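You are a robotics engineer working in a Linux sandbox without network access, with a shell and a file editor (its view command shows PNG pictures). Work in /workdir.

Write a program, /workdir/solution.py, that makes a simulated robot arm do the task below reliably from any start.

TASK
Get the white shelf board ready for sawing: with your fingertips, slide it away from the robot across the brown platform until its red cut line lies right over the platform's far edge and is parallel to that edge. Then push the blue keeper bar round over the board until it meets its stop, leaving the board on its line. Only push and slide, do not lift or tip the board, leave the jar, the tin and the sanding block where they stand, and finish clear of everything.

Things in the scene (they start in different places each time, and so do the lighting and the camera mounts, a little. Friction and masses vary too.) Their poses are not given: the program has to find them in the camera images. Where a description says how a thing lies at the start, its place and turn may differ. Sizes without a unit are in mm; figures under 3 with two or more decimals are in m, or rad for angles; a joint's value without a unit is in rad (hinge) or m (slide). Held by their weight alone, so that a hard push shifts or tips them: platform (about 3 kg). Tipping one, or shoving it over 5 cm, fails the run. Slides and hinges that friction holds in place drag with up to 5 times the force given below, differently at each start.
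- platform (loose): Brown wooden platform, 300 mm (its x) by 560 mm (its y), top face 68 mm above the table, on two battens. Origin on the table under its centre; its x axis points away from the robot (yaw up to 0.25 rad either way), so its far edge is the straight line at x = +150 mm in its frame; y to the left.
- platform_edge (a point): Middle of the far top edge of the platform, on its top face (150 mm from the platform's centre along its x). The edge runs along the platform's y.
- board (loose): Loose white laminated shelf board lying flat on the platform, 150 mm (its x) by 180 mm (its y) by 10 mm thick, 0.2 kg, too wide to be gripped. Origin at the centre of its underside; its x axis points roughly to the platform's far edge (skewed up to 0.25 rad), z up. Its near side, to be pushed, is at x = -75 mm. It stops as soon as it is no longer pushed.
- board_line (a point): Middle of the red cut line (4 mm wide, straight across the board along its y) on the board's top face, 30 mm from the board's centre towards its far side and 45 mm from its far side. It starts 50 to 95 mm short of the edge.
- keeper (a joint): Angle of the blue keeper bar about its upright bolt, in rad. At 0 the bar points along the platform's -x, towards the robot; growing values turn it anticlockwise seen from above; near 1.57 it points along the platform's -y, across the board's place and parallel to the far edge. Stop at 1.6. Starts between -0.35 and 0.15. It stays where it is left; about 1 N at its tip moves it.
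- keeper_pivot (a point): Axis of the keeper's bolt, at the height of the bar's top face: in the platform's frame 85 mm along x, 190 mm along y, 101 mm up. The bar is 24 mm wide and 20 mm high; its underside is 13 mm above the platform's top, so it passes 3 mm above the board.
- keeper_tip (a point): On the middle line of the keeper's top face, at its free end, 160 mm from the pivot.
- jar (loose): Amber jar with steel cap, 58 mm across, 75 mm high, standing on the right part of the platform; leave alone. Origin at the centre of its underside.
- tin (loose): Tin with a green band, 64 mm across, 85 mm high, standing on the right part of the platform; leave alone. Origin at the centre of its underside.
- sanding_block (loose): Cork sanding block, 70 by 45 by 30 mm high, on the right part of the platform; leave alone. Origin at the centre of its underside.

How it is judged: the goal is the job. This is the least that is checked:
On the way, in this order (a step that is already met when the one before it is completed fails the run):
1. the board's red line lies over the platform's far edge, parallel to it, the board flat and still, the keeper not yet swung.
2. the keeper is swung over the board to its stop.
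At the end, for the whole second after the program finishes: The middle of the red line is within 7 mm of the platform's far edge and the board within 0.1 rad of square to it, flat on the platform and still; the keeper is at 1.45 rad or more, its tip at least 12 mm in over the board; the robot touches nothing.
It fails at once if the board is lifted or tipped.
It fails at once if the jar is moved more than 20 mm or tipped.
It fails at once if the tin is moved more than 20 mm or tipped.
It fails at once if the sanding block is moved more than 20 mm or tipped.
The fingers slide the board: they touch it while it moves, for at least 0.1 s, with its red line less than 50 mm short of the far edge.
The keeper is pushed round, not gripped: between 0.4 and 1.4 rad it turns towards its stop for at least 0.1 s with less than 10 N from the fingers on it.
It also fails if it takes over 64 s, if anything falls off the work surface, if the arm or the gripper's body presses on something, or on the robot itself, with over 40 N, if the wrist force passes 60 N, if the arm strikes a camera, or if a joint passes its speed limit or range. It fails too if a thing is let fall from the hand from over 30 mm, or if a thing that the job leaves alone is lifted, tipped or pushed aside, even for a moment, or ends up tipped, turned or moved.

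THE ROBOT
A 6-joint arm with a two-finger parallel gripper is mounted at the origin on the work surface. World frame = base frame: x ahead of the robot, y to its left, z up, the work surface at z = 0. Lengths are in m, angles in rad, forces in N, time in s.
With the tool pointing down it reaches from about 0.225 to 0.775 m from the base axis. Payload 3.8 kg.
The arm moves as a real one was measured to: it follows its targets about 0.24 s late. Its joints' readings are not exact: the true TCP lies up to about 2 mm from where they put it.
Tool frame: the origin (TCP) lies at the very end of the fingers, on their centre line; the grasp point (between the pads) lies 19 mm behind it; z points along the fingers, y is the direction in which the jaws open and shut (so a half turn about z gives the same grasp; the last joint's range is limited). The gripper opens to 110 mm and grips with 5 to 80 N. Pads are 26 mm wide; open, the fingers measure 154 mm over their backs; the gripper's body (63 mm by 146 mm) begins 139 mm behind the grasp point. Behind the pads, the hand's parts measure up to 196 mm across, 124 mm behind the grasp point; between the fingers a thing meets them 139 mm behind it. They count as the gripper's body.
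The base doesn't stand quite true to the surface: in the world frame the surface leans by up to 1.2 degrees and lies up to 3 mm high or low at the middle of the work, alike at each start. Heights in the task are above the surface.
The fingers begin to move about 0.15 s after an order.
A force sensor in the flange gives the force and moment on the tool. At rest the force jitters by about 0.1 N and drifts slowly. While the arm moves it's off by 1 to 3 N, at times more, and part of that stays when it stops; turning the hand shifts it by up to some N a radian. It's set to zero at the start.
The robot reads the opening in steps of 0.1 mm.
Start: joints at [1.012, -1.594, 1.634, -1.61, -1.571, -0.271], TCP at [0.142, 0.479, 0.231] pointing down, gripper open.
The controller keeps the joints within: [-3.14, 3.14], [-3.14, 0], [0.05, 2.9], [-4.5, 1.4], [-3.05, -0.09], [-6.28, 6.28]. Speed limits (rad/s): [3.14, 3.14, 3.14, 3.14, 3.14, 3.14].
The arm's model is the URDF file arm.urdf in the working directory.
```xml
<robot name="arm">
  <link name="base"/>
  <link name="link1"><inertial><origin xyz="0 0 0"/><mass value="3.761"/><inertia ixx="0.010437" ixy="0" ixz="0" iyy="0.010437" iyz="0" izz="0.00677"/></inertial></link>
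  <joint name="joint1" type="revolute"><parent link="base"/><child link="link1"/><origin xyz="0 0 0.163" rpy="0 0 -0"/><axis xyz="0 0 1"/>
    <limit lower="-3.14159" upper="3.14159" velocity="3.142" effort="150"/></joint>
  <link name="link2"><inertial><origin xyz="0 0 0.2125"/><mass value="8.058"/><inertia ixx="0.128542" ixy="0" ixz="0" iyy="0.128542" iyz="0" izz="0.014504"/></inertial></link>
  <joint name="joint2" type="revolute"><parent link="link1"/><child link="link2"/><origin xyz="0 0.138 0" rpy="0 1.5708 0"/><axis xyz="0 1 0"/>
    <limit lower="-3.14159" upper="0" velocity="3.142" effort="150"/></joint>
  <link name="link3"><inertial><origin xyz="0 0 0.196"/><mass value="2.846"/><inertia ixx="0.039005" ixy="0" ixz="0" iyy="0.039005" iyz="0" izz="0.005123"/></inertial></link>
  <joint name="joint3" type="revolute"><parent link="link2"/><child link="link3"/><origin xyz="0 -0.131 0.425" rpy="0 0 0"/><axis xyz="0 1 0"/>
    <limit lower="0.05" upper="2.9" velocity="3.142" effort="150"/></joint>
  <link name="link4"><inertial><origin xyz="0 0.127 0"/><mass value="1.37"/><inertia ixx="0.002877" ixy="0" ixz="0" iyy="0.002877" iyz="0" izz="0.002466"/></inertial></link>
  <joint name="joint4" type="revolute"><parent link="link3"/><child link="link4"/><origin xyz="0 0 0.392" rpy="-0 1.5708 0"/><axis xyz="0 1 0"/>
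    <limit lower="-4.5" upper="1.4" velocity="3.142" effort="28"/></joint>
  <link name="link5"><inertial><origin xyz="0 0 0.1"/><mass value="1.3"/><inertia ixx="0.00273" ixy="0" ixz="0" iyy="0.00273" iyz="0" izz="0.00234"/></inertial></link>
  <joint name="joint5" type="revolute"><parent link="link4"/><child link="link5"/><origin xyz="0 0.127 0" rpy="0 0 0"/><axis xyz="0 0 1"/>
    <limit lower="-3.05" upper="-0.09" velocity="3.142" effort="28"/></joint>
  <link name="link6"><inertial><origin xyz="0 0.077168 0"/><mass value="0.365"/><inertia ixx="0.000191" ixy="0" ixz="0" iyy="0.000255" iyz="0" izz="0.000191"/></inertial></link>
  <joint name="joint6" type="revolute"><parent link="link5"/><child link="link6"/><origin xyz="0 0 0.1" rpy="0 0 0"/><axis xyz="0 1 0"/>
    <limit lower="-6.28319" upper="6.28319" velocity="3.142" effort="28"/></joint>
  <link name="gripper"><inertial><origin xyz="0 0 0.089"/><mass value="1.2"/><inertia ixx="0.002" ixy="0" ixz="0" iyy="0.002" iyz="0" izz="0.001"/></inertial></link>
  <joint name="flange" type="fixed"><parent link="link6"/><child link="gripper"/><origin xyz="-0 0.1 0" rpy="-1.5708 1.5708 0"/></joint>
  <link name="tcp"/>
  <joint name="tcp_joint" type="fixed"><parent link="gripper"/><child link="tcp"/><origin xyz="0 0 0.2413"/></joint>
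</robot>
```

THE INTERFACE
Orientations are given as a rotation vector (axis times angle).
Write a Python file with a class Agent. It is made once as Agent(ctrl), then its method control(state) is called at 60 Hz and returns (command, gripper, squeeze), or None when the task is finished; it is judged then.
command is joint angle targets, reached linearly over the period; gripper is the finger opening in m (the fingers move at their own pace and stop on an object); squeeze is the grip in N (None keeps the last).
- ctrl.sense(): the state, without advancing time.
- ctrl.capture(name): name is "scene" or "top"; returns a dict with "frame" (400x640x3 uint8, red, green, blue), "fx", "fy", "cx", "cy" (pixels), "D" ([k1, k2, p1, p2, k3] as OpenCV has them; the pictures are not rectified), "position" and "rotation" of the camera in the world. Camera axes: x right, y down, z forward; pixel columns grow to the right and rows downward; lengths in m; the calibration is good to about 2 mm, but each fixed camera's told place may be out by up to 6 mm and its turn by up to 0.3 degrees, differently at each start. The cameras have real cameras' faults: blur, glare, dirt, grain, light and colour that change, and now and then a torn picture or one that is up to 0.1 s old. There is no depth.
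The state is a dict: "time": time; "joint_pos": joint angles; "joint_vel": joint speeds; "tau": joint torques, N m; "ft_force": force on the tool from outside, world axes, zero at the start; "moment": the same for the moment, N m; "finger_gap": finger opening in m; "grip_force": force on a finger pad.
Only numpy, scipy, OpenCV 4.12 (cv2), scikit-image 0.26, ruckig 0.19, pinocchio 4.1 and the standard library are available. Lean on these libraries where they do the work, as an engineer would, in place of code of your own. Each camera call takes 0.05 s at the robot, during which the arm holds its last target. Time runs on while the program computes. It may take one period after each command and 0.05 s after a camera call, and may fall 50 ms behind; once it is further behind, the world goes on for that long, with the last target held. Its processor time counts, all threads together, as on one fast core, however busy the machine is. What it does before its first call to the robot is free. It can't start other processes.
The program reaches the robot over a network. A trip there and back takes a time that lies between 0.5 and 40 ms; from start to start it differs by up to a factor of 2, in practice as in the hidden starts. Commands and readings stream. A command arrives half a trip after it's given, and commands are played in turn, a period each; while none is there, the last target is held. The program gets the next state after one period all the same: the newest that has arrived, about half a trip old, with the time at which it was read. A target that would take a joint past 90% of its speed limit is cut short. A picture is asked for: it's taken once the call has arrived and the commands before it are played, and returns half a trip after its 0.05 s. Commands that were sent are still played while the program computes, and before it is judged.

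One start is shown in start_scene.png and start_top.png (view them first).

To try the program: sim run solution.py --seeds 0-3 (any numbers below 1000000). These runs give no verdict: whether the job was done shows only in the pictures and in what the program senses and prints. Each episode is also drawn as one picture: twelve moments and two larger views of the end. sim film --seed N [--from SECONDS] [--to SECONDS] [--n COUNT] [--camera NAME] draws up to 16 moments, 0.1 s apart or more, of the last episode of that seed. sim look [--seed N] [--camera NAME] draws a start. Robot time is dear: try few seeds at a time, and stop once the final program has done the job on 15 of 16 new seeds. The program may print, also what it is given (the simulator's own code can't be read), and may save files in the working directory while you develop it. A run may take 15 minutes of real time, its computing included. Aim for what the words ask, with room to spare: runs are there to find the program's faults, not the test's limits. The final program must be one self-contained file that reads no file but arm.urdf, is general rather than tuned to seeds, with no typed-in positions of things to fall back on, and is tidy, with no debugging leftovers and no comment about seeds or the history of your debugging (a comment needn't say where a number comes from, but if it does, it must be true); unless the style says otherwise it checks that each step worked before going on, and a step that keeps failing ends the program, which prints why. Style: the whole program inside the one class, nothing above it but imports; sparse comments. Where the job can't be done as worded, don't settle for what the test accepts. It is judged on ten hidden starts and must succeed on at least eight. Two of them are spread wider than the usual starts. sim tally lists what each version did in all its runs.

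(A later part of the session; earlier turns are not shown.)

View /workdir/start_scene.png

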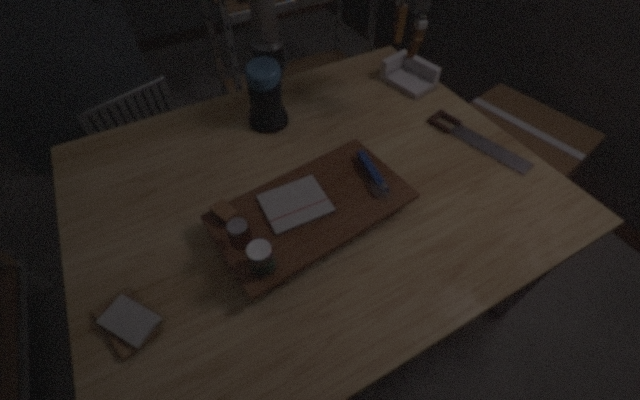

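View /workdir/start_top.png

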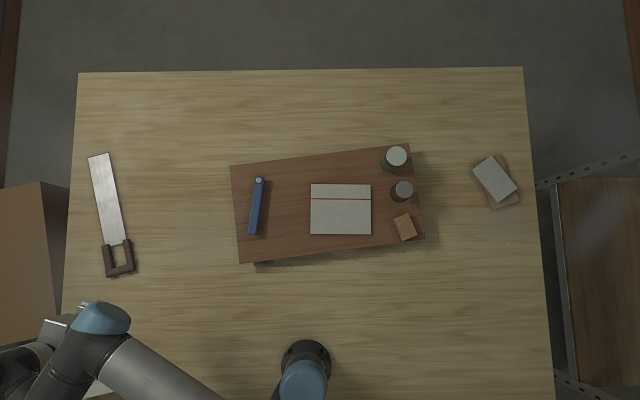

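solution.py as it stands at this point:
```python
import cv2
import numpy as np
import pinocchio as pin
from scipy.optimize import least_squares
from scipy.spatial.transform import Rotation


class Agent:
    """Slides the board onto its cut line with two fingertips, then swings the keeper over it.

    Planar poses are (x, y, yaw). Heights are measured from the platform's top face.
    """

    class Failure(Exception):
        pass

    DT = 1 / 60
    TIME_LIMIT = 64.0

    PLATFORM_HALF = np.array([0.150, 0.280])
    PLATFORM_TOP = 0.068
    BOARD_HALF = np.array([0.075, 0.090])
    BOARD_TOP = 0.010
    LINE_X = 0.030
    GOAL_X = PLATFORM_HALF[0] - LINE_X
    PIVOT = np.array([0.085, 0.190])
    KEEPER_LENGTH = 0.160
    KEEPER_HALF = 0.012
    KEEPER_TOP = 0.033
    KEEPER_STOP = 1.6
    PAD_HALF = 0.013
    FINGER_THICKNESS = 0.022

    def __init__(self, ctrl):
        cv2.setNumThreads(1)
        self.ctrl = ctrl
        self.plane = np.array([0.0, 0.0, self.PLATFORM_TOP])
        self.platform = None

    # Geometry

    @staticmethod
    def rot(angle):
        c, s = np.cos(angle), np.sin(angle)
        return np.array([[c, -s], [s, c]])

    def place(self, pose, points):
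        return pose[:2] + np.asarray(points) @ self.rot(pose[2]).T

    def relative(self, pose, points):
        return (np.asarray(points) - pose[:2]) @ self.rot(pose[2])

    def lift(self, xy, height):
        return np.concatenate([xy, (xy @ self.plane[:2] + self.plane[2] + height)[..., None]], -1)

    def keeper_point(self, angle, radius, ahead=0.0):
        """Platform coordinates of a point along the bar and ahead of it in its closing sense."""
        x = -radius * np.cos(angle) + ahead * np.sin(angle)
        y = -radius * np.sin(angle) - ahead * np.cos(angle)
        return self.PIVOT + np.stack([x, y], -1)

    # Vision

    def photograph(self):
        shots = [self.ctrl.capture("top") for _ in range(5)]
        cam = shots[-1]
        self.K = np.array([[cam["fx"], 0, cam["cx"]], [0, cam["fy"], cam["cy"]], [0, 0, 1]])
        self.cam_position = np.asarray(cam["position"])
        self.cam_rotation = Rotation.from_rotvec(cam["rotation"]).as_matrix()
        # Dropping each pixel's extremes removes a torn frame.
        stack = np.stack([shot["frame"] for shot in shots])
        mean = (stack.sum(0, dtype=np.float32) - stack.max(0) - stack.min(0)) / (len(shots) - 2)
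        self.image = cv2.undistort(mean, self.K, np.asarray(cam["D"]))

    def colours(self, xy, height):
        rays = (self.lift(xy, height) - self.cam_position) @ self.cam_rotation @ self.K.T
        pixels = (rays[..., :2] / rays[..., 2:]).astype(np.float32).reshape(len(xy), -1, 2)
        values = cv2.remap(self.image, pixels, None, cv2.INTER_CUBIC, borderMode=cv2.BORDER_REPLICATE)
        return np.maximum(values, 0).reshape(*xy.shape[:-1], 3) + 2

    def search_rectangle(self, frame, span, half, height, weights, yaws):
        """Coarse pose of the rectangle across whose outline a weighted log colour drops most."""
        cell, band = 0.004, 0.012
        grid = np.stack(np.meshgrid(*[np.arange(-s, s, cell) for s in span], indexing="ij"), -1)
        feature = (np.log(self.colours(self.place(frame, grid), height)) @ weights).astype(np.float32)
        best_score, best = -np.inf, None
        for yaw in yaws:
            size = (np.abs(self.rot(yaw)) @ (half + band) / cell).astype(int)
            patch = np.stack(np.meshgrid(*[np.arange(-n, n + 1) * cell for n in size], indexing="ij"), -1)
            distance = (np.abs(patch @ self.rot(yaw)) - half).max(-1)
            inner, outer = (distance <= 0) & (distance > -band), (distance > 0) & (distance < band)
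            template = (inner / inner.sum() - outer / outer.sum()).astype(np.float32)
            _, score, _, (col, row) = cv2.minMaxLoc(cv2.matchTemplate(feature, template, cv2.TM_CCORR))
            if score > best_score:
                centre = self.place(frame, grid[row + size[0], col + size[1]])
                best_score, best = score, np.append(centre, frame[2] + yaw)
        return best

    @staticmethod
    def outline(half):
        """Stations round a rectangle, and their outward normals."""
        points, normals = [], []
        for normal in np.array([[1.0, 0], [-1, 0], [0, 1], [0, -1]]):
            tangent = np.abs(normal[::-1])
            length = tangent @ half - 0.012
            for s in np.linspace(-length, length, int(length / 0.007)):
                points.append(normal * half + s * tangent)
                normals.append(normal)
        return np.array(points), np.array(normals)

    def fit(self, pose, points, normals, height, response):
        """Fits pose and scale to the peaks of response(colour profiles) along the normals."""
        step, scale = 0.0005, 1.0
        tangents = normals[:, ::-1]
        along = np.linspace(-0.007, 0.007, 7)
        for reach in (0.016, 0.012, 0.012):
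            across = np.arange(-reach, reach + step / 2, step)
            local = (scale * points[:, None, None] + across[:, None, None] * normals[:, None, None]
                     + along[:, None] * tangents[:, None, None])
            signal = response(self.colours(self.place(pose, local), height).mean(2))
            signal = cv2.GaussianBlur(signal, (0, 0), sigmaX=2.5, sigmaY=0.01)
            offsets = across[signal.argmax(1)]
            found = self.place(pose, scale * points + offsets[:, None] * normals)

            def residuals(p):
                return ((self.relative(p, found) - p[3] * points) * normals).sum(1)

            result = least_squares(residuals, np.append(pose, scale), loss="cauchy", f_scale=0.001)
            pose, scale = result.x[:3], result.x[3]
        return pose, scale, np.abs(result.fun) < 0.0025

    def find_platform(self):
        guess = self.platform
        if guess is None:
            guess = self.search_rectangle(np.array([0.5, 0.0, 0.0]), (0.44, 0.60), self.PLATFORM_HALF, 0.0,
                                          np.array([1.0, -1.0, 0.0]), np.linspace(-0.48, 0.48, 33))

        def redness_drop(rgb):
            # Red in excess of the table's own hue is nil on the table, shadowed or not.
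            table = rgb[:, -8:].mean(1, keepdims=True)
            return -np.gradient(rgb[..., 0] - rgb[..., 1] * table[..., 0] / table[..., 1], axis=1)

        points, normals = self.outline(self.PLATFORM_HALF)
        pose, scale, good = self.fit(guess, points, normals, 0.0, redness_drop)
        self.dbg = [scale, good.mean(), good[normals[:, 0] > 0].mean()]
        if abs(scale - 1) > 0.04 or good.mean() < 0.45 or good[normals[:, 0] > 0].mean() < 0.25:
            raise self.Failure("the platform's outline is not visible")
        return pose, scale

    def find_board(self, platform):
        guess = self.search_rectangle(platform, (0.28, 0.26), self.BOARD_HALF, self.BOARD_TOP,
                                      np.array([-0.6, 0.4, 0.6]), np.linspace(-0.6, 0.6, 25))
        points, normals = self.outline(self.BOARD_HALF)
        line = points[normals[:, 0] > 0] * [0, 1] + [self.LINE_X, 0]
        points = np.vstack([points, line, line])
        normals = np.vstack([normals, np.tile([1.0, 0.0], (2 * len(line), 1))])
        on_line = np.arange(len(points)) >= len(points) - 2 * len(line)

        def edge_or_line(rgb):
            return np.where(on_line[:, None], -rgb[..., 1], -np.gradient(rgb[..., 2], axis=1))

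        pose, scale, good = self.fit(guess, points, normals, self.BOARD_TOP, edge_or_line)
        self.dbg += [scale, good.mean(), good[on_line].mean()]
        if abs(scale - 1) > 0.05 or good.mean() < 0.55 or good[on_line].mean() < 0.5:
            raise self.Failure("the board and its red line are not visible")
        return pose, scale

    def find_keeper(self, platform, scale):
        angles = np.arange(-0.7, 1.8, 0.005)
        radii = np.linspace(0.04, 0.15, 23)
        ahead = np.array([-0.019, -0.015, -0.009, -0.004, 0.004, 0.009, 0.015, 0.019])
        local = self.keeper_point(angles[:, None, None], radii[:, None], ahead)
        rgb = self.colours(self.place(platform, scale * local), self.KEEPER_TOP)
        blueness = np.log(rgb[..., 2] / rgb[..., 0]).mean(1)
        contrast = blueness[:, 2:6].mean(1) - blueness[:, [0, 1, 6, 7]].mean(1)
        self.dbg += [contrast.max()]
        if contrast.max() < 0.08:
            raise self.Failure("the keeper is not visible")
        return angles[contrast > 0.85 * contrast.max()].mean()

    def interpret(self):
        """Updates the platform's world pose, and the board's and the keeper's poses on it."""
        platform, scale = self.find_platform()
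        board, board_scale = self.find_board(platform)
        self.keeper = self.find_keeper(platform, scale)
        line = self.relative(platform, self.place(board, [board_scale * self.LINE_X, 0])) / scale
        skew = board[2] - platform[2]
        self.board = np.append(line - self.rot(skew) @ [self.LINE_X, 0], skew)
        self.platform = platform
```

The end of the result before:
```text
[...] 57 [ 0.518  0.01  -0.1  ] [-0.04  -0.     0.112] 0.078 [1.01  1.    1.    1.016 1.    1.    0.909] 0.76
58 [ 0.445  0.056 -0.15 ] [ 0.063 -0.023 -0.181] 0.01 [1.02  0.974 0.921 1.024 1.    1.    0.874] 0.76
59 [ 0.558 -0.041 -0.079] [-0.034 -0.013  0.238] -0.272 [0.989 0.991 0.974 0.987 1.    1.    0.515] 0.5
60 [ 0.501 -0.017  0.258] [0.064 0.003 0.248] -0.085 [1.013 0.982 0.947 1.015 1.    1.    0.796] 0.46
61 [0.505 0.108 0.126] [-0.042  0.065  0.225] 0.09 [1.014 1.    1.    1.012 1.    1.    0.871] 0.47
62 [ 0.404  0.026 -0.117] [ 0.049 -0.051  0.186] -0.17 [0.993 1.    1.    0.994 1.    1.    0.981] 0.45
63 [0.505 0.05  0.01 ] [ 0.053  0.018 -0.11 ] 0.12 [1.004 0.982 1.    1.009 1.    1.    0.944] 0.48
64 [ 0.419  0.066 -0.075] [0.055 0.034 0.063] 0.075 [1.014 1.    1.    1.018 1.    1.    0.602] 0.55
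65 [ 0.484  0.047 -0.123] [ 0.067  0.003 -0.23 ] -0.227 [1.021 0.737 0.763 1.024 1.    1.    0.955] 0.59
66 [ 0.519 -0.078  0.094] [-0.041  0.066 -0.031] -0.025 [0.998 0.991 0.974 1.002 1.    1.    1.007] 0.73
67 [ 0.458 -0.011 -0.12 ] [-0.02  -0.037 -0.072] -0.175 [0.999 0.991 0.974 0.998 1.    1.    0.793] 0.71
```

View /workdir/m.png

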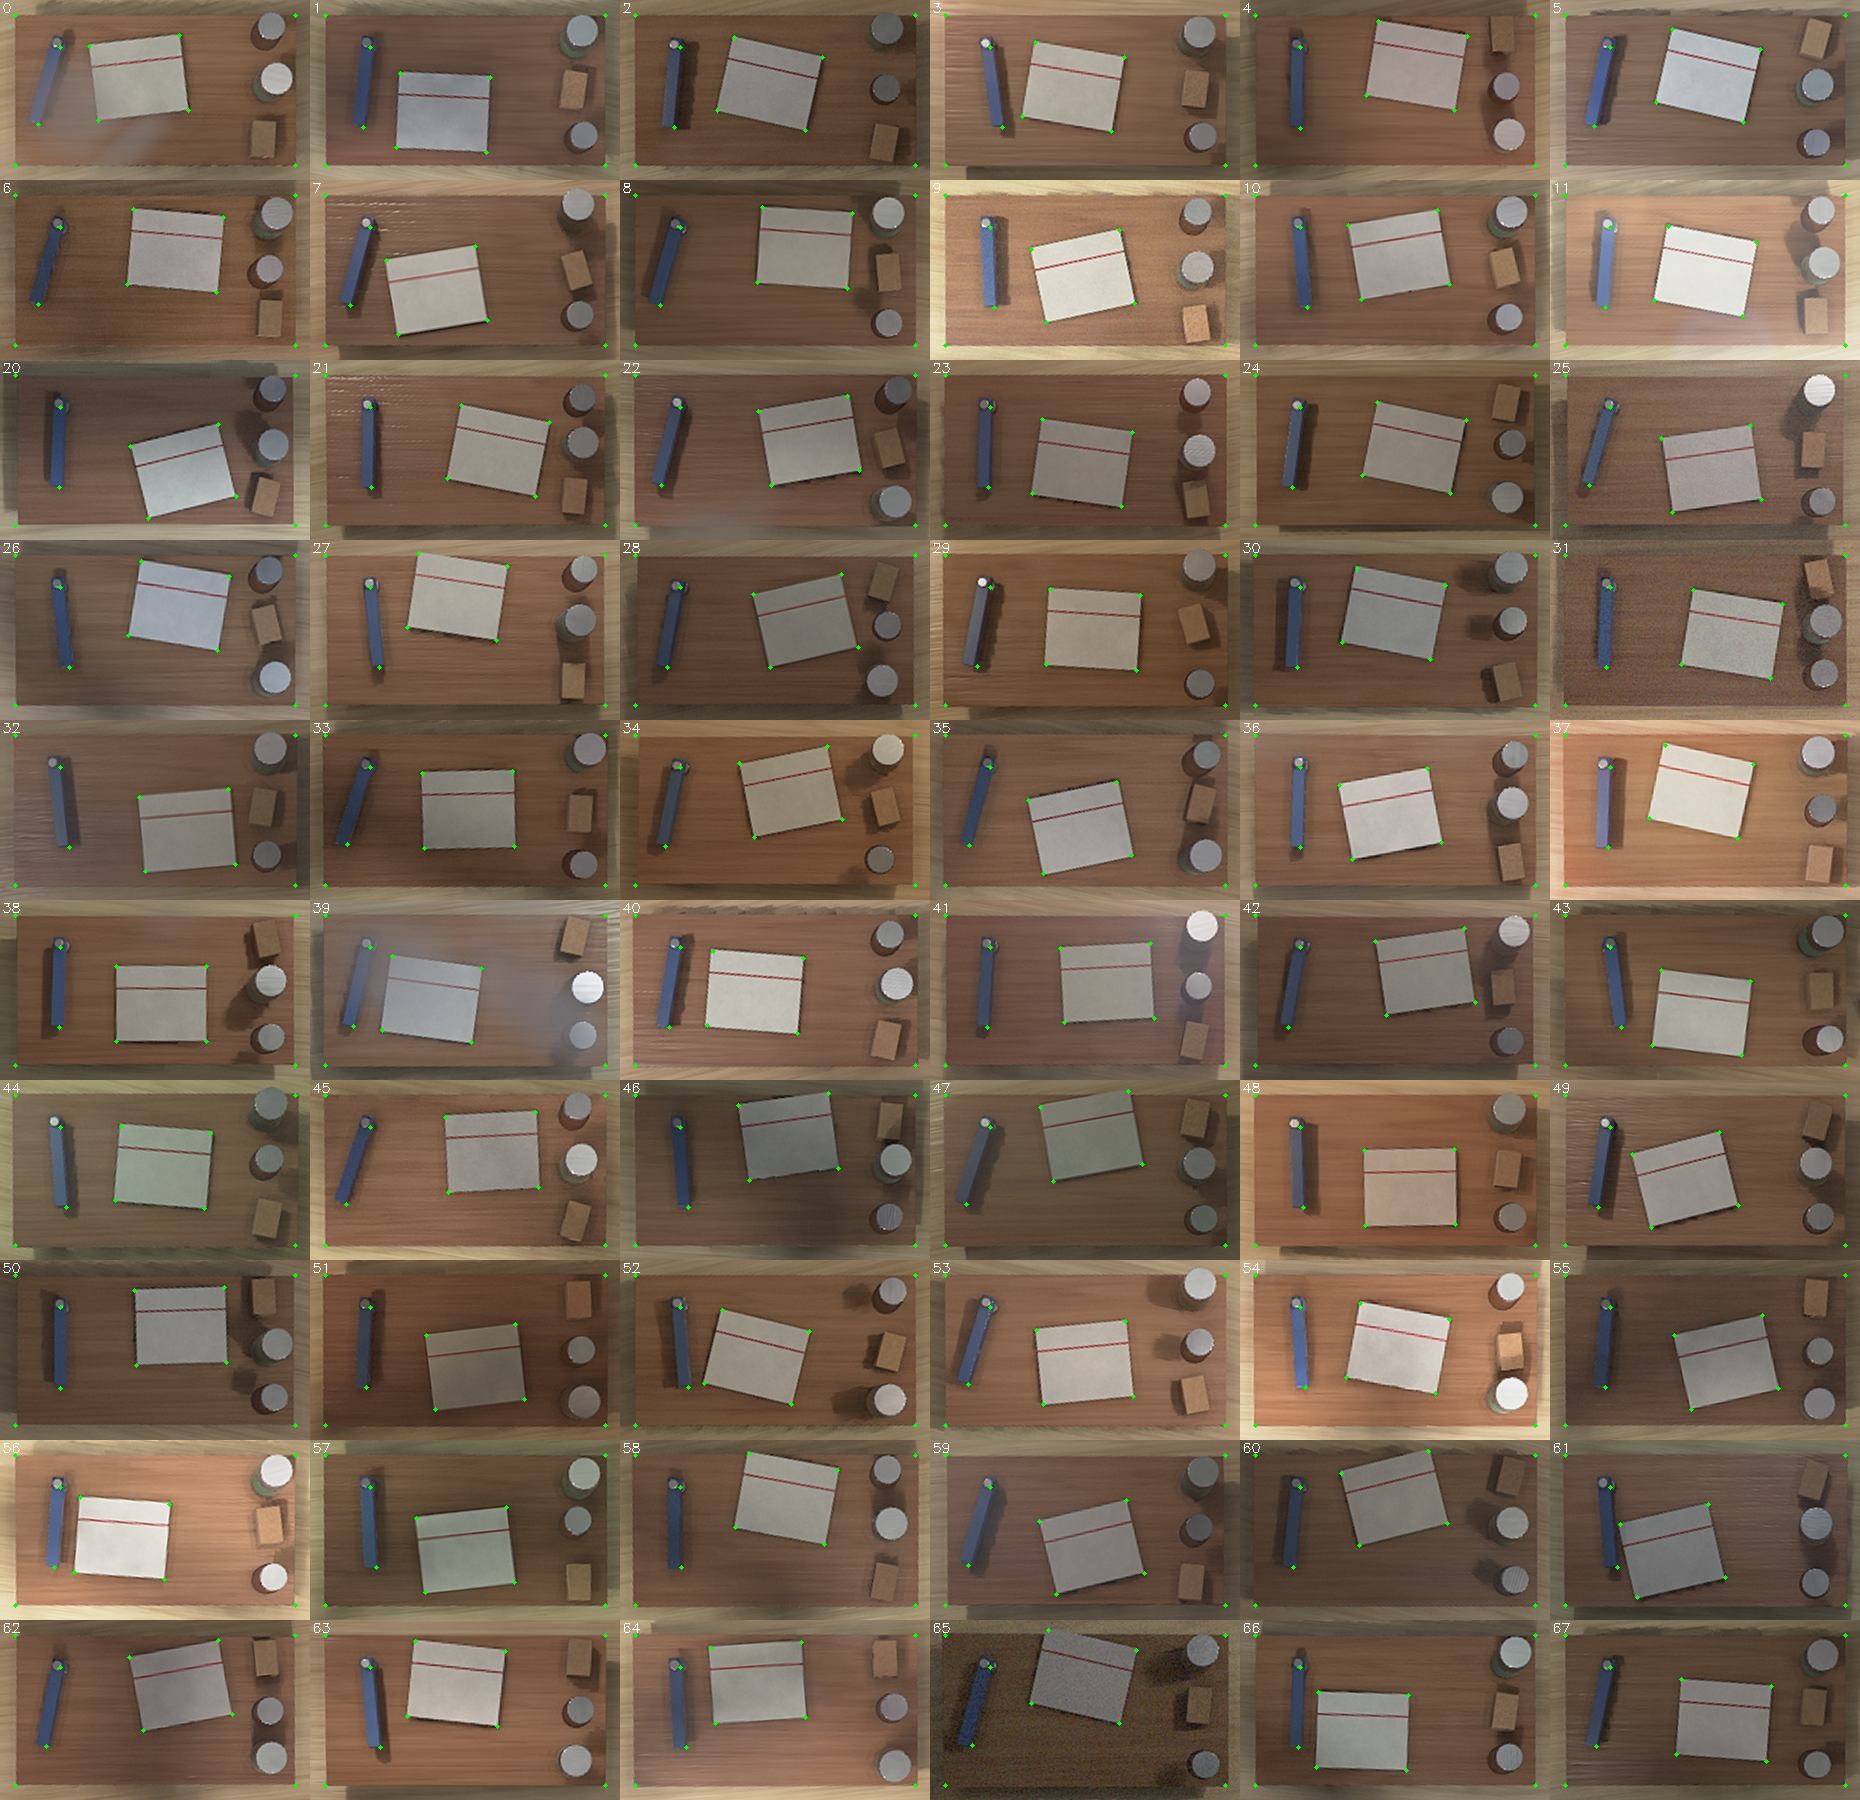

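```bash
cd /workdir; python3 - <<'E'
s=open('solution.py').read()
s=''.join(l for l in s.splitlines(True) if 'self.dbg' not in l)
s=s.replace('''    def __init__(self, ctrl):
        cv2.setNumThreads(1)
        self.ctrl = ctrl
        self.plane = np.array([0.0, 0.0, self.PLATFORM_TOP])
        self.platform = None
''','''    PUSH_GAP = 0.085
    PUSH_HEIGHT = 0.0035
    SWEEP_HEIGHT = 0.019
    SWEEP_RADIUS = 0.130
    CLEAR_HEIGHT = 0.065
    STEER_ANGLE = 0.42
    FIRST_SHORTFALL = 0.016
    AIM_Y = (-0.010, 0.020)

    def __init__(self, ctrl):
        cv2.setNumThreads(1)
        self.ctrl = ctrl
        self.model = pin.buildModelFromUrdf("arm.urdf")
        self.data = self.model.createData()
        self.tcp = self.model.getFrameId("tcp")
        self.plane = np.array([0.0, 0.0, self.PLATFORM_TOP])
        self.platform = self.board = self.keeper = None
        self.bias = None  # along the platform's x: where the camera sees a thing, less where the arm finds it
        self.state = self.q = self.home = self.hand = None
        self.gap = 0.0
        self.forces = []
        self.program = self.run()

    def control(self, state):
        self.state = state
        self.forces.append(np.asarray(state["ft_force"]))
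        if self.q is None:
            self.q = self.home = np.array(state["joint_pos"])
        try:
            next(self.program)
        except StopIteration:
            return None
        return self.q, self.gap, 20.0
''')
s+='''
    def look(self):
        yield from self.park()
        for attempts_left in (2, 1, 0):
            self.photograph()
            try:
                return self.interpret()
            except self.Failure:
                if not attempts_left:
                    raise
            yield from self.wait(0.3)

    # Motion. A hand pose is (x, y, z, yaw, slope in x, slope in y) in the world.

    def hand_pose(self, xy, height, yaw=0.0):
        xy = np.asarray(xy) - [self.bias or 0.0, 0.0]
        position = self.lift(self.place(self.platform, xy), height)
        return np.array([*position, self.platform[2] + yaw, *self.plane[:2]])

    def forward(self, q):
        pin.framesForwardKinematics(self.model, self.data, np.asarray(q))
        return self.data.oMf[self.tcp].copy()

    def inverse(self, hand):
        tilt = pin.exp3(np.array([hand[5], -hand[4], 0.0]))
        goal = pin.SE3(tilt @ pin.rpy.rpyToMatrix(np.pi, 0.0, hand[3]), hand[:3])
        q = self.q.copy()
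        for _ in range(60):
            now = self.forward(q)
            error = np.append(goal.translation - now.translation, pin.log3(goal.rotation @ now.rotation.T))
            if np.abs(error).max() < 1e-6:
                if np.all((q > self.model.lowerPositionLimit) & (q < self.model.upperPositionLimit)):
                    return q
                break
            jacobian = pin.computeFrameJacobian(self.model, self.data, q, self.tcp, pin.LOCAL_WORLD_ALIGNED)
            step = np.linalg.solve(jacobian, error)
            q += step / max(1.0, np.abs(step).max() / 0.2)
        raise self.Failure("a pose is out of the arm's reach")

    def force(self, first=2, last=0):
        """Mean wrist force between two numbers of periods ago."""
        return np.mean(self.forces[-first:len(self.forces) - last], 0)

    def wait(self, seconds):
        for _ in range(round(seconds / self.DT)):
            yield

    def ramp(self, seconds):
        t = np.linspace(0, 1, max(round(seconds / self.DT), 2) + 1)[1:]
        return t - np.sin(2 * np.pi * t) / (2 * np.pi)

    def swing(self, q):
        start = self.q
        for s in self.ramp(0.45 + np.abs(q - start).max() / 1.1):
            self.q = start + s * (q - start)
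            yield

    def follow(self, waypoints, speed, limit=18.0):
        """Moves along a polyline. Returns False, having backed off, if the force changes by limit."""
        path = np.vstack([self.hand, waypoints])
        lengths = np.append(0, np.cumsum(np.linalg.norm(np.diff(path[:, :3], axis=0), axis=1) + 1e-9))
        blend = 0.25
        seconds = lengths[-1] / speed + blend
        t = np.arange(0.5, round(seconds / self.DT)) * self.DT
        pace = np.cumsum(np.sin(np.pi / 2 * np.clip(np.minimum(t, seconds - t) / blend, 0, 1)) ** 2)
        rest, trail = self.force(6), [self.hand]
        for s in lengths[-1] * pace / pace[-1]:
            self.hand = np.array([np.interp(s, lengths, column) for column in path.T])
            self.q = self.inverse(self.hand)
            trail.append(self.hand)
            yield
            if np.linalg.norm(self.force() - rest) > limit:
                yield from self.follow([trail[max(len(trail) - 30, 0)]], 0.1, np.inf)
                return False
        return True

    def feel(self, direction, distance, speed, threshold):
        """Creeps along until the opposing force jumps. Returns the TCP's place there, or None."""
        start = self.hand
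        for tick in range(round(distance / speed / self.DT) + 18):
            self.hand = start + np.append(direction * min(distance, speed * self.DT * (tick + 1)), [0, 0, 0])
            self.q = self.inverse(self.hand)
            yield
            if tick > 12 and (self.force(26, 14) - self.force()) @ direction > threshold:
                contact = self.forward(self.state["joint_pos"]).translation
                self.hand = np.append(contact - 0.001 * direction, start[3:])
                self.q = self.inverse(self.hand)
                return contact
        return None

    def hover(self, xy, yaw=0.0):
        target = self.hand_pose(xy, self.CLEAR_HEIGHT, yaw)
        if self.hand is None:
            yield from self.swing(self.inverse(target))
            self.hand = target
        else:
            yield from self.rise()
            yield from self.follow([target], 0.35, np.inf)

    def rise(self):
        target = self.hand.copy()
        target[2] = self.lift(target[:2], self.CLEAR_HEIGHT)[2]
        yield from self.follow([target], 0.25, np.inf)

    def park(self):
        if self.hand is not None:
            yield from self.rise()
            self.hand = None
            yield from self.swing(self.home)
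            yield from self.wait(0.15)

    def descend(self, xy, height, yaw=0.0):
        yield from self.hover(xy, yaw)
        yield from self.follow([self.hand_pose(xy, height + 0.022, yaw)], 0.2, np.inf)
        for _ in range(120):
            if abs(self.state["finger_gap"] - self.gap) < 0.004:
                break
            yield
        if not (yield from self.follow([self.hand_pose(xy, height, yaw)], 0.04, 10.0)):
            return False
        rest = self.force(6)
        yield from self.wait(0.3)
        return self.force()[2] - rest[2] < 6.0

    # The job

    def probe_spots(self):
        """Three widely spread spots: on the board's middle strip, or on bare platform left of the jar and the rest."""
        grid = np.stack(np.meshgrid(np.linspace(-0.115, 0.115, 24), np.linspace(-0.10, 0.14, 25)), -1).reshape(-1, 2)
        outside = (np.abs(self.relative(self.board, grid)) - self.BOARD_HALF).max(1)
        bar = self.keeper_point(self.keeper, np.linspace(0, self.KEEPER_LENGTH, 17))
        free = np.linalg.norm(grid[:, None] - bar, axis=2).min(1) > 0.06
        usable = free & ((outside > 0.04) | (outside < -0.03))
        spots, heights = grid[usable], np.where(outside[usable] < 0, self.BOARD_TOP, 0.0)
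        corners = [np.argmax(spots @ d) for d in ([1, 1], [-1, 1], [-1, -1], [1, -1])]
        return spots[corners], heights[corners]

    def survey(self):
        """Finds the platform's top face by touch."""
        self.gap, contacts = 0.0, []
        for xy, height in zip(*self.probe_spots()):
            yield from self.hover(xy)
            yield from self.follow([self.hand_pose(xy, height + 0.013)], 0.15, np.inf)
            yield from self.wait(0.25)
            contact = yield from self.feel(np.array([0.0, 0.0, -1.0]), 0.028, 0.012, 3.0)
            if contact is None:
                raise self.Failure("the fingers did not meet the platform")
            contacts.append(contact - [0, 0, height])
        contacts = np.array(contacts)
        self.plane = np.linalg.lstsq(np.c_[contacts[:, :2], np.ones(len(contacts))], contacts[:, 2])[0]
        print('contacts', contacts, self.plane, contacts[:, 2] - self.lift(contacts[:, :2], 0)[:, 2])
        self.interpret()

    def steer(self, board, x):
        """The board's pose after a stroke to x that brings it as near the middle as friction allows."""
        _, y, skew = board
        reach = y + (x - board[0]) * np.tan(skew / 2 + np.array([-1, 1]) * self.STEER_ANGLE)
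        return np.array([x, np.clip(np.clip(y, *self.AIM_Y), reach.min(), reach.max()), 0.0])

    def overlap(self, board):
        """How far in over the board the closed keeper's tip would lie."""
        return board[1] + self.BOARD_HALF[1] - (self.PIVOT[1] - self.KEEPER_LENGTH)

    def next_stroke(self):
        aim = self.GOAL_X - (self.FIRST_SHORTFALL if self.bias is None else 0.0)
        target = self.steer(self.board, aim)
        if self.overlap(target) > 0.030:
            return target
        # Too far right for the run-up that is left: draw the board back on a slant first.
        for back in np.arange(0.025, 0.085, 0.005):
            target = self.steer(self.board, self.board[0] - back)
            if self.overlap(self.steer(target, self.GOAL_X)) > 0.045:
                break
        return target

    def stroke(self, target, standoff):
        """Pushes the board to the target pose with both fingertips. Returns whether it got through."""
        sense = 1.0 if target[0] > self.board[0] else -1.0
        behind = -sense * (self.BOARD_HALF[0] + self.PAD_HALF)
        left_limit = self.keeper_point(max(self.keeper, 0), self.KEEPER_LENGTH)[1] - self.KEEPER_HALF - 0.018
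        left_finger = self.place(self.board, [behind - sense * standoff, self.PUSH_GAP / 2 + self.FINGER_THICKNESS])
        shift = np.clip(left_limit - left_finger[1], -0.025, 0.0)
        poses = [self.board + (target - self.board) * [s, s, min(s / 0.8, 1)] for s in np.linspace(0, 1, 21)]
        path = [self.hand_pose(self.place(p, [behind, shift]), self.PUSH_HEIGHT, p[2]) for p in poses]

        self.gap = self.PUSH_GAP
        start = self.place(self.board, [behind - sense * standoff, shift])
        if not (yield from self.descend(start, self.PUSH_HEIGHT, self.board[2])):
            return False
        if not (yield from self.follow(path, 0.05 if abs(target[0] - self.board[0]) > 0.03 else 0.025)):
            return False
        yield from self.wait(0.3)
        away = self.place(target, [behind - sense * 0.008, shift])
        yield from self.follow([self.hand_pose(away, self.PUSH_HEIGHT)], 0.05, np.inf)
        return True

    def line_error(self):
        return self.place(self.board, [self.LINE_X, 0])[0] - self.PLATFORM_HALF[0]

    def on_line(self, slack):
        return (abs(self.line_error()) < slack and abs(self.board[2]) < 12 * slack
                and self.overlap(self.board) > 0.025 - slack)

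    def align_board(self):
        standoff = 0.022
        while not self.on_line(0.0025):
            if self.state["time"] > self.TIME_LIMIT - 22:
                if self.on_line(0.005):
                    return
                raise self.Failure("the board could not be brought onto its line in time")
            target = self.next_stroke()
            complete = yield from self.stroke(target, standoff)
            yield from self.look()
            print('stroke', complete, target, self.board, self.bias, self.platform, self.state['time'])
            miss = self.board[0] - target[0]
            if complete and abs(miss) < 0.02:
                self.bias = (self.bias or 0.0) + miss
                standoff = 0.012
            else:
                standoff = 0.03

    def close_keeper(self):
        radius, touching = self.SWEEP_RADIUS, -(self.KEEPER_HALF + self.PAD_HALF)
        for _ in range(2):
            self.gap = 0.0
            angles = np.linspace(min(self.keeper, 1.45), self.KEEPER_STOP - 0.06, 30)
            arc = [self.hand_pose(xy, self.SWEEP_HEIGHT) for xy in self.keeper_point(angles, radius, touching)]
            start = self.keeper_point(angles[0], radius, touching - 0.028)
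            stopped = None
            if (yield from self.descend(start, self.SWEEP_HEIGHT)) and (yield from self.follow(arc, 0.07)):
                yield from self.wait(0.3)
                ahead = np.append(self.rot(self.platform[2])[:, 0], 0.0)
                stopped = yield from self.feel(ahead, 0.016, 0.008, 3.0)
                print('stop', stopped, None if stopped is None else self.relative(self.platform, stopped[:2]) + [self.bias, 0])
                yield from self.follow([self.hand - np.append(0.012 * ahead, [0, 0, 0])], 0.05, np.inf)
            yield from self.look()
            print('keeper', self.keeper, self.board, self.platform)
            if self.keeper > self.KEEPER_STOP - 0.05:
                return
            if self.state["time"] > self.TIME_LIMIT - 10:
                break
        raise self.Failure(f"the keeper stands at {self.keeper:.2f} rad, short of its stop")

    def run(self):
        try:
            yield from self.look()
            yield from self.survey()
            print('start', self.platform, self.board, self.keeper, self.state['time'])
            yield from self.align_board()
            yield from self.close_keeper()
            if not self.on_line(0.006):
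                raise self.Failure("the board has left its line")
            print(f"Done: line {1000 * self.line_error():+.1f} mm from the edge, skew {self.board[2]:+.3f} rad, "
                  f"keeper at {self.keeper:.2f} rad and {1000 * self.overlap(self.board):.0f} mm over the board.")
        except self.Failure as failure:
            print(f"Giving up: {failure}.")
            yield from self.park()
'''
open('solution.py','w').write(s)
E
cat > mk.sh <<'E'
sed 's/^class Agent:/class Base:/' solution.py > dev.py
cat >> dev.py <<'F'

import pickle
np.set_printoptions(precision=4,suppress=True,linewidth=200)
class Agent(Base):
    def __init__(s,c):
        super().__init__(c); s.log=[]; s.pics=[]
    def photograph(s):
        super().photograph(); s.pics.append((s.image.astype('u1'),s.K,s.cam_position,s.cam_rotation))
    def control(s,st):
        r=super().control(st)
        s.log.append([st['time'],*s.forward(st['joint_pos']).translation,*s.forward(s.q).translation,*st['ft_force'],st['finger_gap']])
        if r is None:
            n='data/log_%d_%d.pkl'%(s.platform[0]*1000,s.platform[1]*1000); print(n)
            pickle.dump((np.array(s.log),s.pics,s.platform,s.plane),open(n,'wb'))
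        return r
F
E
sh mk.sh; python3 - <<'E'
import numpy as np
from solution import Agent
a=Agent(None); a.q=np.array([1.012, -1.594, 1.634, -1.61, -1.571, -0.271]); print(a.forward(a.q))
for p in ([.5,0,.1,0],[.24,0,.07,.5],[.82,-.1,.07,-.5],[.4,.35,.1,0]): print(a.inverse(np.array(p+[0,0])))
E
```

```text
  R =
   -0.283843    -0.958871 -0.000256909
    -0.95887     0.283843 -0.000788367
 0.000828864  2.25697e-05           -1
  p = 0.141743 0.479311 0.230828

[-0.27131722 -1.52833988  1.91085378 -1.95331659 -1.57079279 -3.41291355]
[-0.59237633 -2.31381869  2.479579   -1.73656072 -1.57079464 -4.23397265]
[-0.28428525 -0.70369883  0.77183937 -1.638945   -1.57079274 -2.92588157]
[ 0.46396599 -1.45368105  1.82925271 -1.94637697 -1.57079304 -2.67763033]
```

```bash
cd /workdir; sed -i 's/rpyToMatrix(np.pi, 0.0, hand\[3\])/rpyToMatrix(0.0, np.pi, hand[3])/' solution.py; sh mk.sh; time sim run dev.py --seeds 8
```

```text
seed 8: ran (42.45 s, 0.17 s of it while the program computed)
  peaks (forces smoothed over 0.04 s; joint_speed as a share of its limit): {'wrist_N': 14.0, 'joint_speed': 0.48}
  printed:
    contacts [[ 0.567   0.2174  0.0725]
     [ 0.3379  0.1946  0.071 ]
     [ 0.372  -0.043   0.0701]
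     [ 0.57   -0.0146  0.0714]] [0.0061 0.0047 0.068 ] [ 0. -0.  0. -0.]
    start [0.4711 0.0718 0.1428] [ 0.0444 -0.0581 -0.0648] -0.25249999999999956 13.3917
    stroke True [ 0.0194 -0.0459  0.    ] [ 0.017  -0.0464  0.006 ] None [0.4711 0.0718 0.1425] 21.1083
    stroke True [ 0.12 -0.01  0.  ] [ 0.1194 -0.0112  0.0045] -0.002358219463976203 [0.4711 0.0718 0.1425] 30.1417
    stop [0.5283 0.1413 0.0906] [0.0634 0.0607]
    keeper 1.5875000000000021 [ 0.1194 -0.0112  0.005 ] [0.4711 0.0718 0.1426]
    Done: line -0.6 mm from the edge, skew +0.005 rad, keeper at 1.59 rad and 49 mm over the board.
    data/log_471_71.pkl
seed 8 drawn, picture: /workdir/pics/film_13_8.png
1 run

real	0m52.119s
user	0m0.039s
sys	0m0.014s
```

View /workdir/pics/film_13_8.png

```bash
cd /workdir; cat > pl.py <<'E'
import pickle,sys,numpy as np,cv2
L,pics,pf,plane=pickle.load(open(sys.argv[1],'rb'))
t0,t1=(float(sys.argv[2]),float(sys.argv[3])) if len(sys.argv)>2 else (0,L[-1,0])
L=L[(L[:,0]>=t0)&(L[:,0]<=t1)]
W=1800; im=np.full((1000,W,3),255,'u1'); X=(L[:,0]-t0)/(t1-t0)*W
def ln(y,c): cv2.polylines(im,[np.c_[X,np.clip(y,-9,1009)].astype('i4')],False,c)
for t in np.arange(np.ceil(t0),t1):
    x=int((t-t0)/(t1-t0)*W); cv2.line(im,(x,0),(x,1000),(230,)*3); cv2.putText(im,str(int(t)),(x,12),0,.4,(0,0,0))
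for f in range(-15,16,5): cv2.line(im,(0,330-f*20),(W,330-f*20),(200,)*3)
for i,c in enumerate([(0,0,255),(0,160,0),(255,0,0)]): ln(330-20*L[:,7+i],c)
for h in range(0,31,5): cv2.line(im,(0,980-h*10),(W,980-h*10),(200,)*3)
for k,c in ((1,(0,0,0)),(4,(255,0,255))): ln(980-1e4*(L[:,k+2]-L[:,k:k+2]@plane[:2]-plane[2]),c)
cv2.imwrite('m.png',im)
E
python3 pl.py data/log_471_71.pkl
```

View /workdir/m.png

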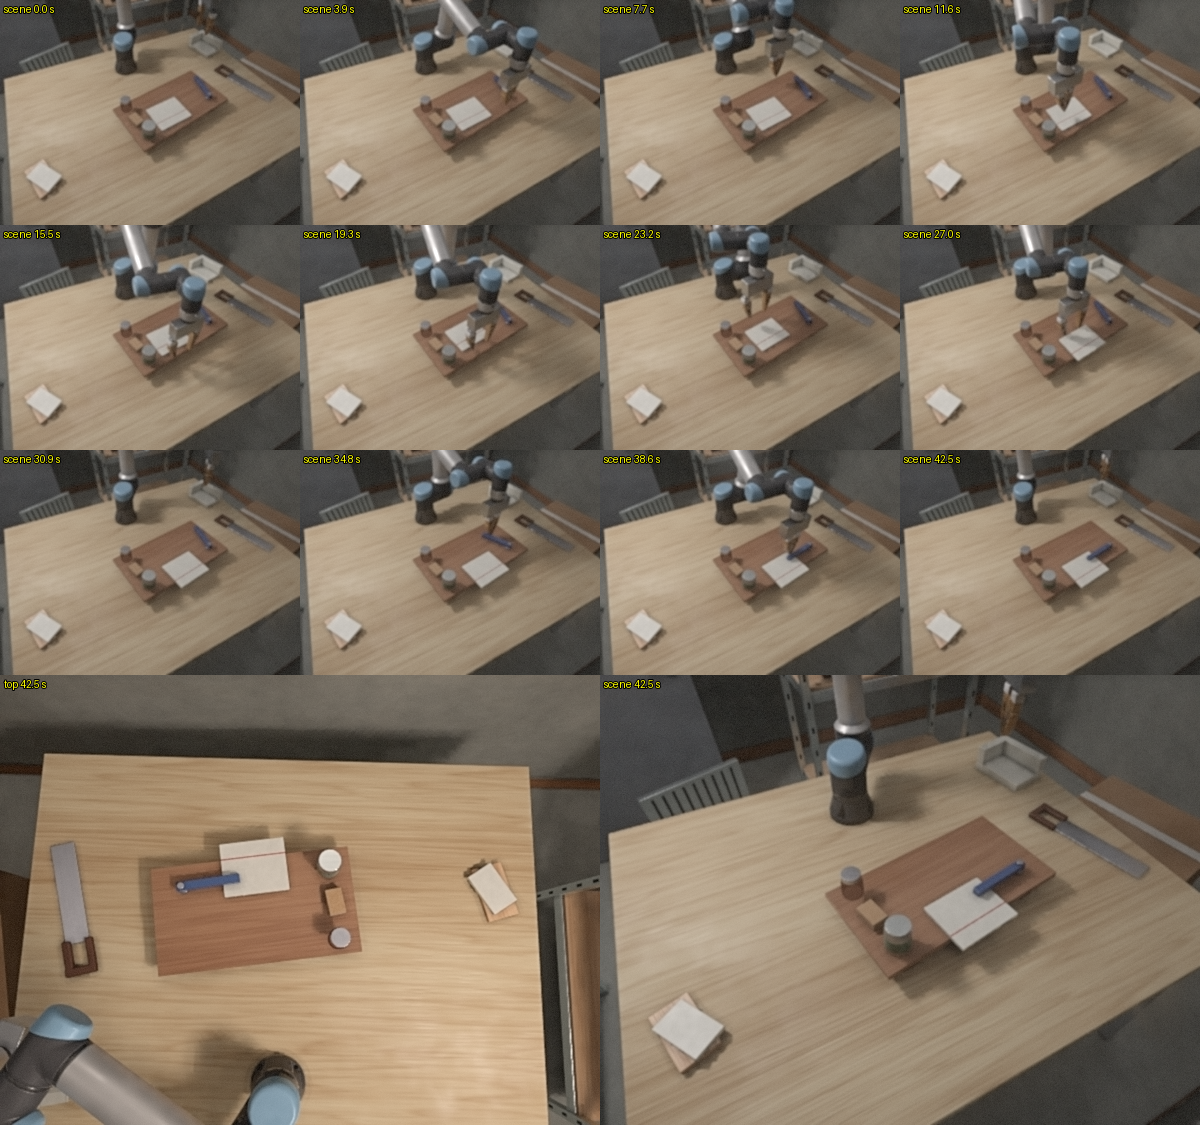

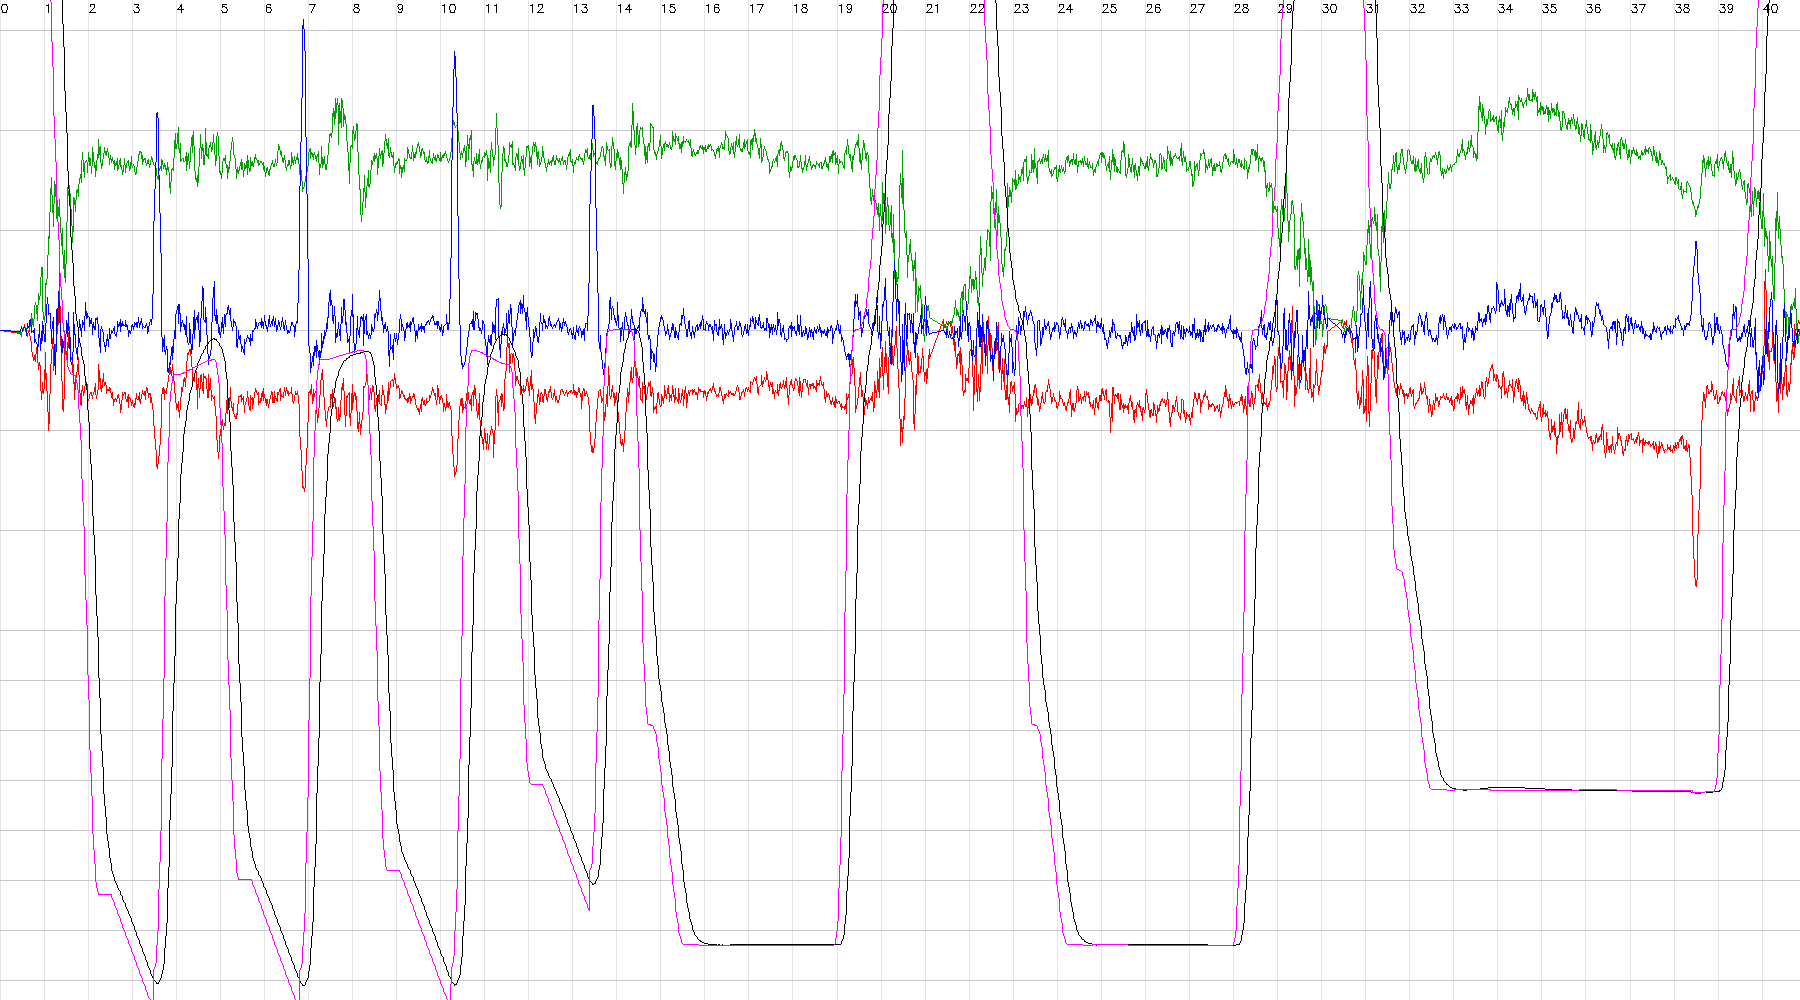

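```bash
cd /workdir; python3 - <<'E'
s=open('solution.py').read()
def rep(a,b):
    global s
    assert s.count(a)==1,a
    s=s.replace(a,b)
rep('''                yield from self.follow([trail[max(len(trail) - 30, 0)]], 0.1, np.inf)
''','''                # The arm lags its targets, so drop the lead at once before backing off.
                self.hand = trail[max(len(trail) - 18, 0)]
                yield from self.follow([trail[max(len(trail) - 36, 0)]], 0.1, np.inf)
''')
rep("height, yaw)], 0.04, 10.0)","height, yaw)], 0.03, 8.0)")
rep('''"""Three widely spread spots: on the board's middle strip, or on bare platform left of the jar and the rest."""''','''"""Three far-apart spots on the platform's middle part, each well on or well off the board."""''')
rep("([1, 1], [-1, 1], [-1, -1], [1, -1])","([1, 0.6], [-1, 0.6], [0, -1])")
a=s.index("    def survey(self):"); b=s.index("    def steer(")
s=s[:a]+'''    def touch(self, xy, height):
        yield from self.hover(xy)
        yield from self.follow([self.hand_pose(xy, height + 0.014)], 0.15, np.inf)
        for _ in range(3):
            yield from self.wait(0.25)
            contact = yield from self.feel(np.array([0.0, 0.0, -1.0]), 0.030, 0.012, 3.0)
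            if contact is None:
                break
            # After a true contact the force goes on rising for a moment.
            rest = self.force(26, 14)[2]
            yield from self.wait(0.1)
            if max(force[2] for force in self.forces[-6:]) - rest > 5.0:
                return contact - [0, 0, height]
        raise self.Failure("the fingers did not find the platform's top")

    def survey(self):
        """Finds the plane of the platform's top face by touch."""
        self.gap, contacts = 0.0, []
        for xy, height in zip(*self.probe_spots()):
            contacts.append((yield from self.touch(xy, height)))
        contacts = np.array(contacts)
        plane = np.linalg.solve(np.c_[contacts[:, :2], np.ones(3)], contacts[:, 2])
        if np.linalg.norm(plane[:2]) > 0.04:
            raise self.Failure("the touches do not give a level platform")
        self.plane = plane
        print('plane', plane)
        self.interpret()

'''+s[b:]
rep('''        aim = self.GOAL_X - (self.FIRST_SHORTFALL if self.bias is None else 0.0)
        target = self.steer(self.board, aim)
        if self.overlap(target) > 0.030:
            return target
''','''        first = self.bias is None
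        if self.overlap(self.steer(self.board, self.GOAL_X)) > (0.032 if first else 0.026):
            return self.steer(self.board, self.GOAL_X - first * self.FIRST_SHORTFALL)
''')
rep("self.TIME_LIMIT - 22","self.TIME_LIMIT - 24")
rep("self.TIME_LIMIT - 10","self.TIME_LIMIT - 12")
open('solution.py','w').write(s)
E
sh mk.sh; python3 - <<'E'
import numpy as np
from solution import Agent
a=Agent(None); r=np.random.default_rng(0); worst=0; n=0
for i in range(3000):
    a.board=r.uniform([-.065,-.09,-.35],[.085,.085,.35]); a.keeper=r.uniform(-.45,.28)
    sp,h=a.probe_spots(); A=np.c_[sp,np.ones(3)]
    P=np.array([[.05,-.08,1],[.05,.08,1],[a.board[0]-.09,a.board[1],1],[.06,.06,1]])
    w=np.abs(P@np.linalg.inv(A)).sum(1).max()
    if w>worst: worst=w; ww=(a.board,sp)
print(worst,ww)
E
sim run dev.py --seeds 61,42,47,39
```

```text
5.833333333333333 (array([-0.00179437,  0.01798598,  0.03816769]), array([[ 0.115,  0.13 ],
       [-0.115, -0.04 ],
       [-0.115, -0.1  ]]))
seed 61: ran (39.03 s, 0.22 s of it while the program computed)
  peaks (forces smoothed over 0.04 s; joint_speed as a share of its limit): {'wrist_N': 11.84, 'joint_speed': 0.44}
  printed:
    plane [0.007  0.0041 0.0677]
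    start [0.5027 0.1015 0.1004] [-0.0411  0.0652  0.2235] 0.09500000000000076 10.3417
    stroke True [0.104 0.02  0.   ] [0.103  0.0235 0.0035] None [0.5027 0.1015 0.1004] 19.6667
    stroke True [0.12 0.02 0.  ] [0.12   0.0207 0.0031] -0.0010050225246212435 [0.5028 0.1015 0.1003] 27.225
    stop [0.561  0.1683 0.091 ] [0.0636 0.0607]
    keeper 1.590000000000002 [0.12   0.0207 0.0032] [0.5028 0.1015 0.1002]
    Done: line -0.0 mm from the edge, skew +0.003 rad, keeper at 1.59 rad and 81 mm over the board.
    data/log_502_101.pkl
seed 42: ran (40.22 s, 0.16 s of it while the program computed)
  peaks (forces smoothed over 0.04 s; joint_speed as a share of its limit): {'wrist_N': 12.25, 'joint_speed': 0.49}
  printed:
    plane [0.0059 0.0055 0.0681]
    start [ 0.4919 -0.0573  0.0971] [ 0.0374 -0.0592  0.1433] -0.1599999999999995 10.975
    stroke True [ 0.104  -0.0235  0.    ] [ 0.1034 -0.0255  0.0041] None [ 0.4918 -0.0573  0.0967] 19.0583
    stroke True [ 0.12   -0.0181  0.    ] [ 0.1198 -0.0186  0.0036] -0.0005850889696335931 [ 0.4919 -0.0573  0.0968] 27.45
    stop [0.5502 0.0094 0.0902] [0.0637 0.0608]
    keeper 1.5950000000000022 [ 0.1199 -0.0186  0.0033] [ 0.4919 -0.0572  0.0971]
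    Done: line -0.1 mm from the edge, skew +0.003 rad, keeper at 1.60 rad and 41 mm over the board.
    data/log_491_-57.pkl
seed 47: ran (39.45 s, 0.25 s of it while the program computed)
  peaks (forces smoothed over 0.04 s; joint_speed as a share of its limit): {'wrist_N': 12.01, 'joint_speed': 0.48}
  printed:
    plane [0.0072 0.0046 0.0674]
    start [ 0.5345 -0.0377 -0.1975] [ 0.0688 -0.0108  0.1801] -0.3124999999999996 11.0
    stroke True [ 0.104 -0.01   0.   ] [ 0.1041 -0.0094  0.0073] None [ 0.5345 -0.0376 -0.1974] 18.2667
    stroke True [ 0.12   -0.0094  0.    ] [ 0.1201 -0.0091  0.0076] 0.0001064177889150697 [ 0.5346 -0.0376 -0.1973] 26.375
    stop [0.6088 0.0094 0.0905] [0.0638 0.0607]
    keeper 1.5950000000000022 [ 0.1202 -0.0091  0.0065] [ 0.5346 -0.0376 -0.1974]
    Done: line +0.2 mm from the edge, skew +0.007 rad, keeper at 1.60 rad and 51 mm over the board.
    data/log_534_-37.pkl
seed 39: ran (41.92 s, 0.19 s of it while the program computed)
  peaks (forces smoothed over 0.04 s; joint_speed as a share of its limit): {'wrist_N': 14.01, 'joint_speed': 0.49}
  printed:
    plane [0.0064 0.0048 0.0678]
    start [ 0.4737 -0.0941 -0.0963] [-0.0182  0.0674 -0.1343] -0.21749999999999953 10.9333
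    stroke True [0.104 0.02  0.   ] [0.1027 0.0218 0.0073] None [ 0.4738 -0.094  -0.0962] 20.4667
    stroke True [0.12 0.02 0.  ] [0.1201 0.0204 0.0084] -0.0012785365605404303 [ 0.4739 -0.094  -0.0963] 28.7833
    stop [ 0.5445 -0.0398  0.0897] [0.064  0.0607]
    keeper 1.5975000000000021 [0.1202 0.0205 0.0073] [ 0.4738 -0.094  -0.0963]
    Done: line +0.2 mm from the edge, skew +0.007 rad, keeper at 1.60 rad and 80 mm over the board.
    data/log_473_-94.pkl
seed 39 drawn, picture: /workdir/pics/film_17_39.png
seed 42 drawn, picture: /workdir/pics/film_17_42.png
seed 47 drawn, picture: /workdir/pics/film_17_47.png
seed 61 drawn, picture: /workdir/pics/film_17_61.png
4 run
```

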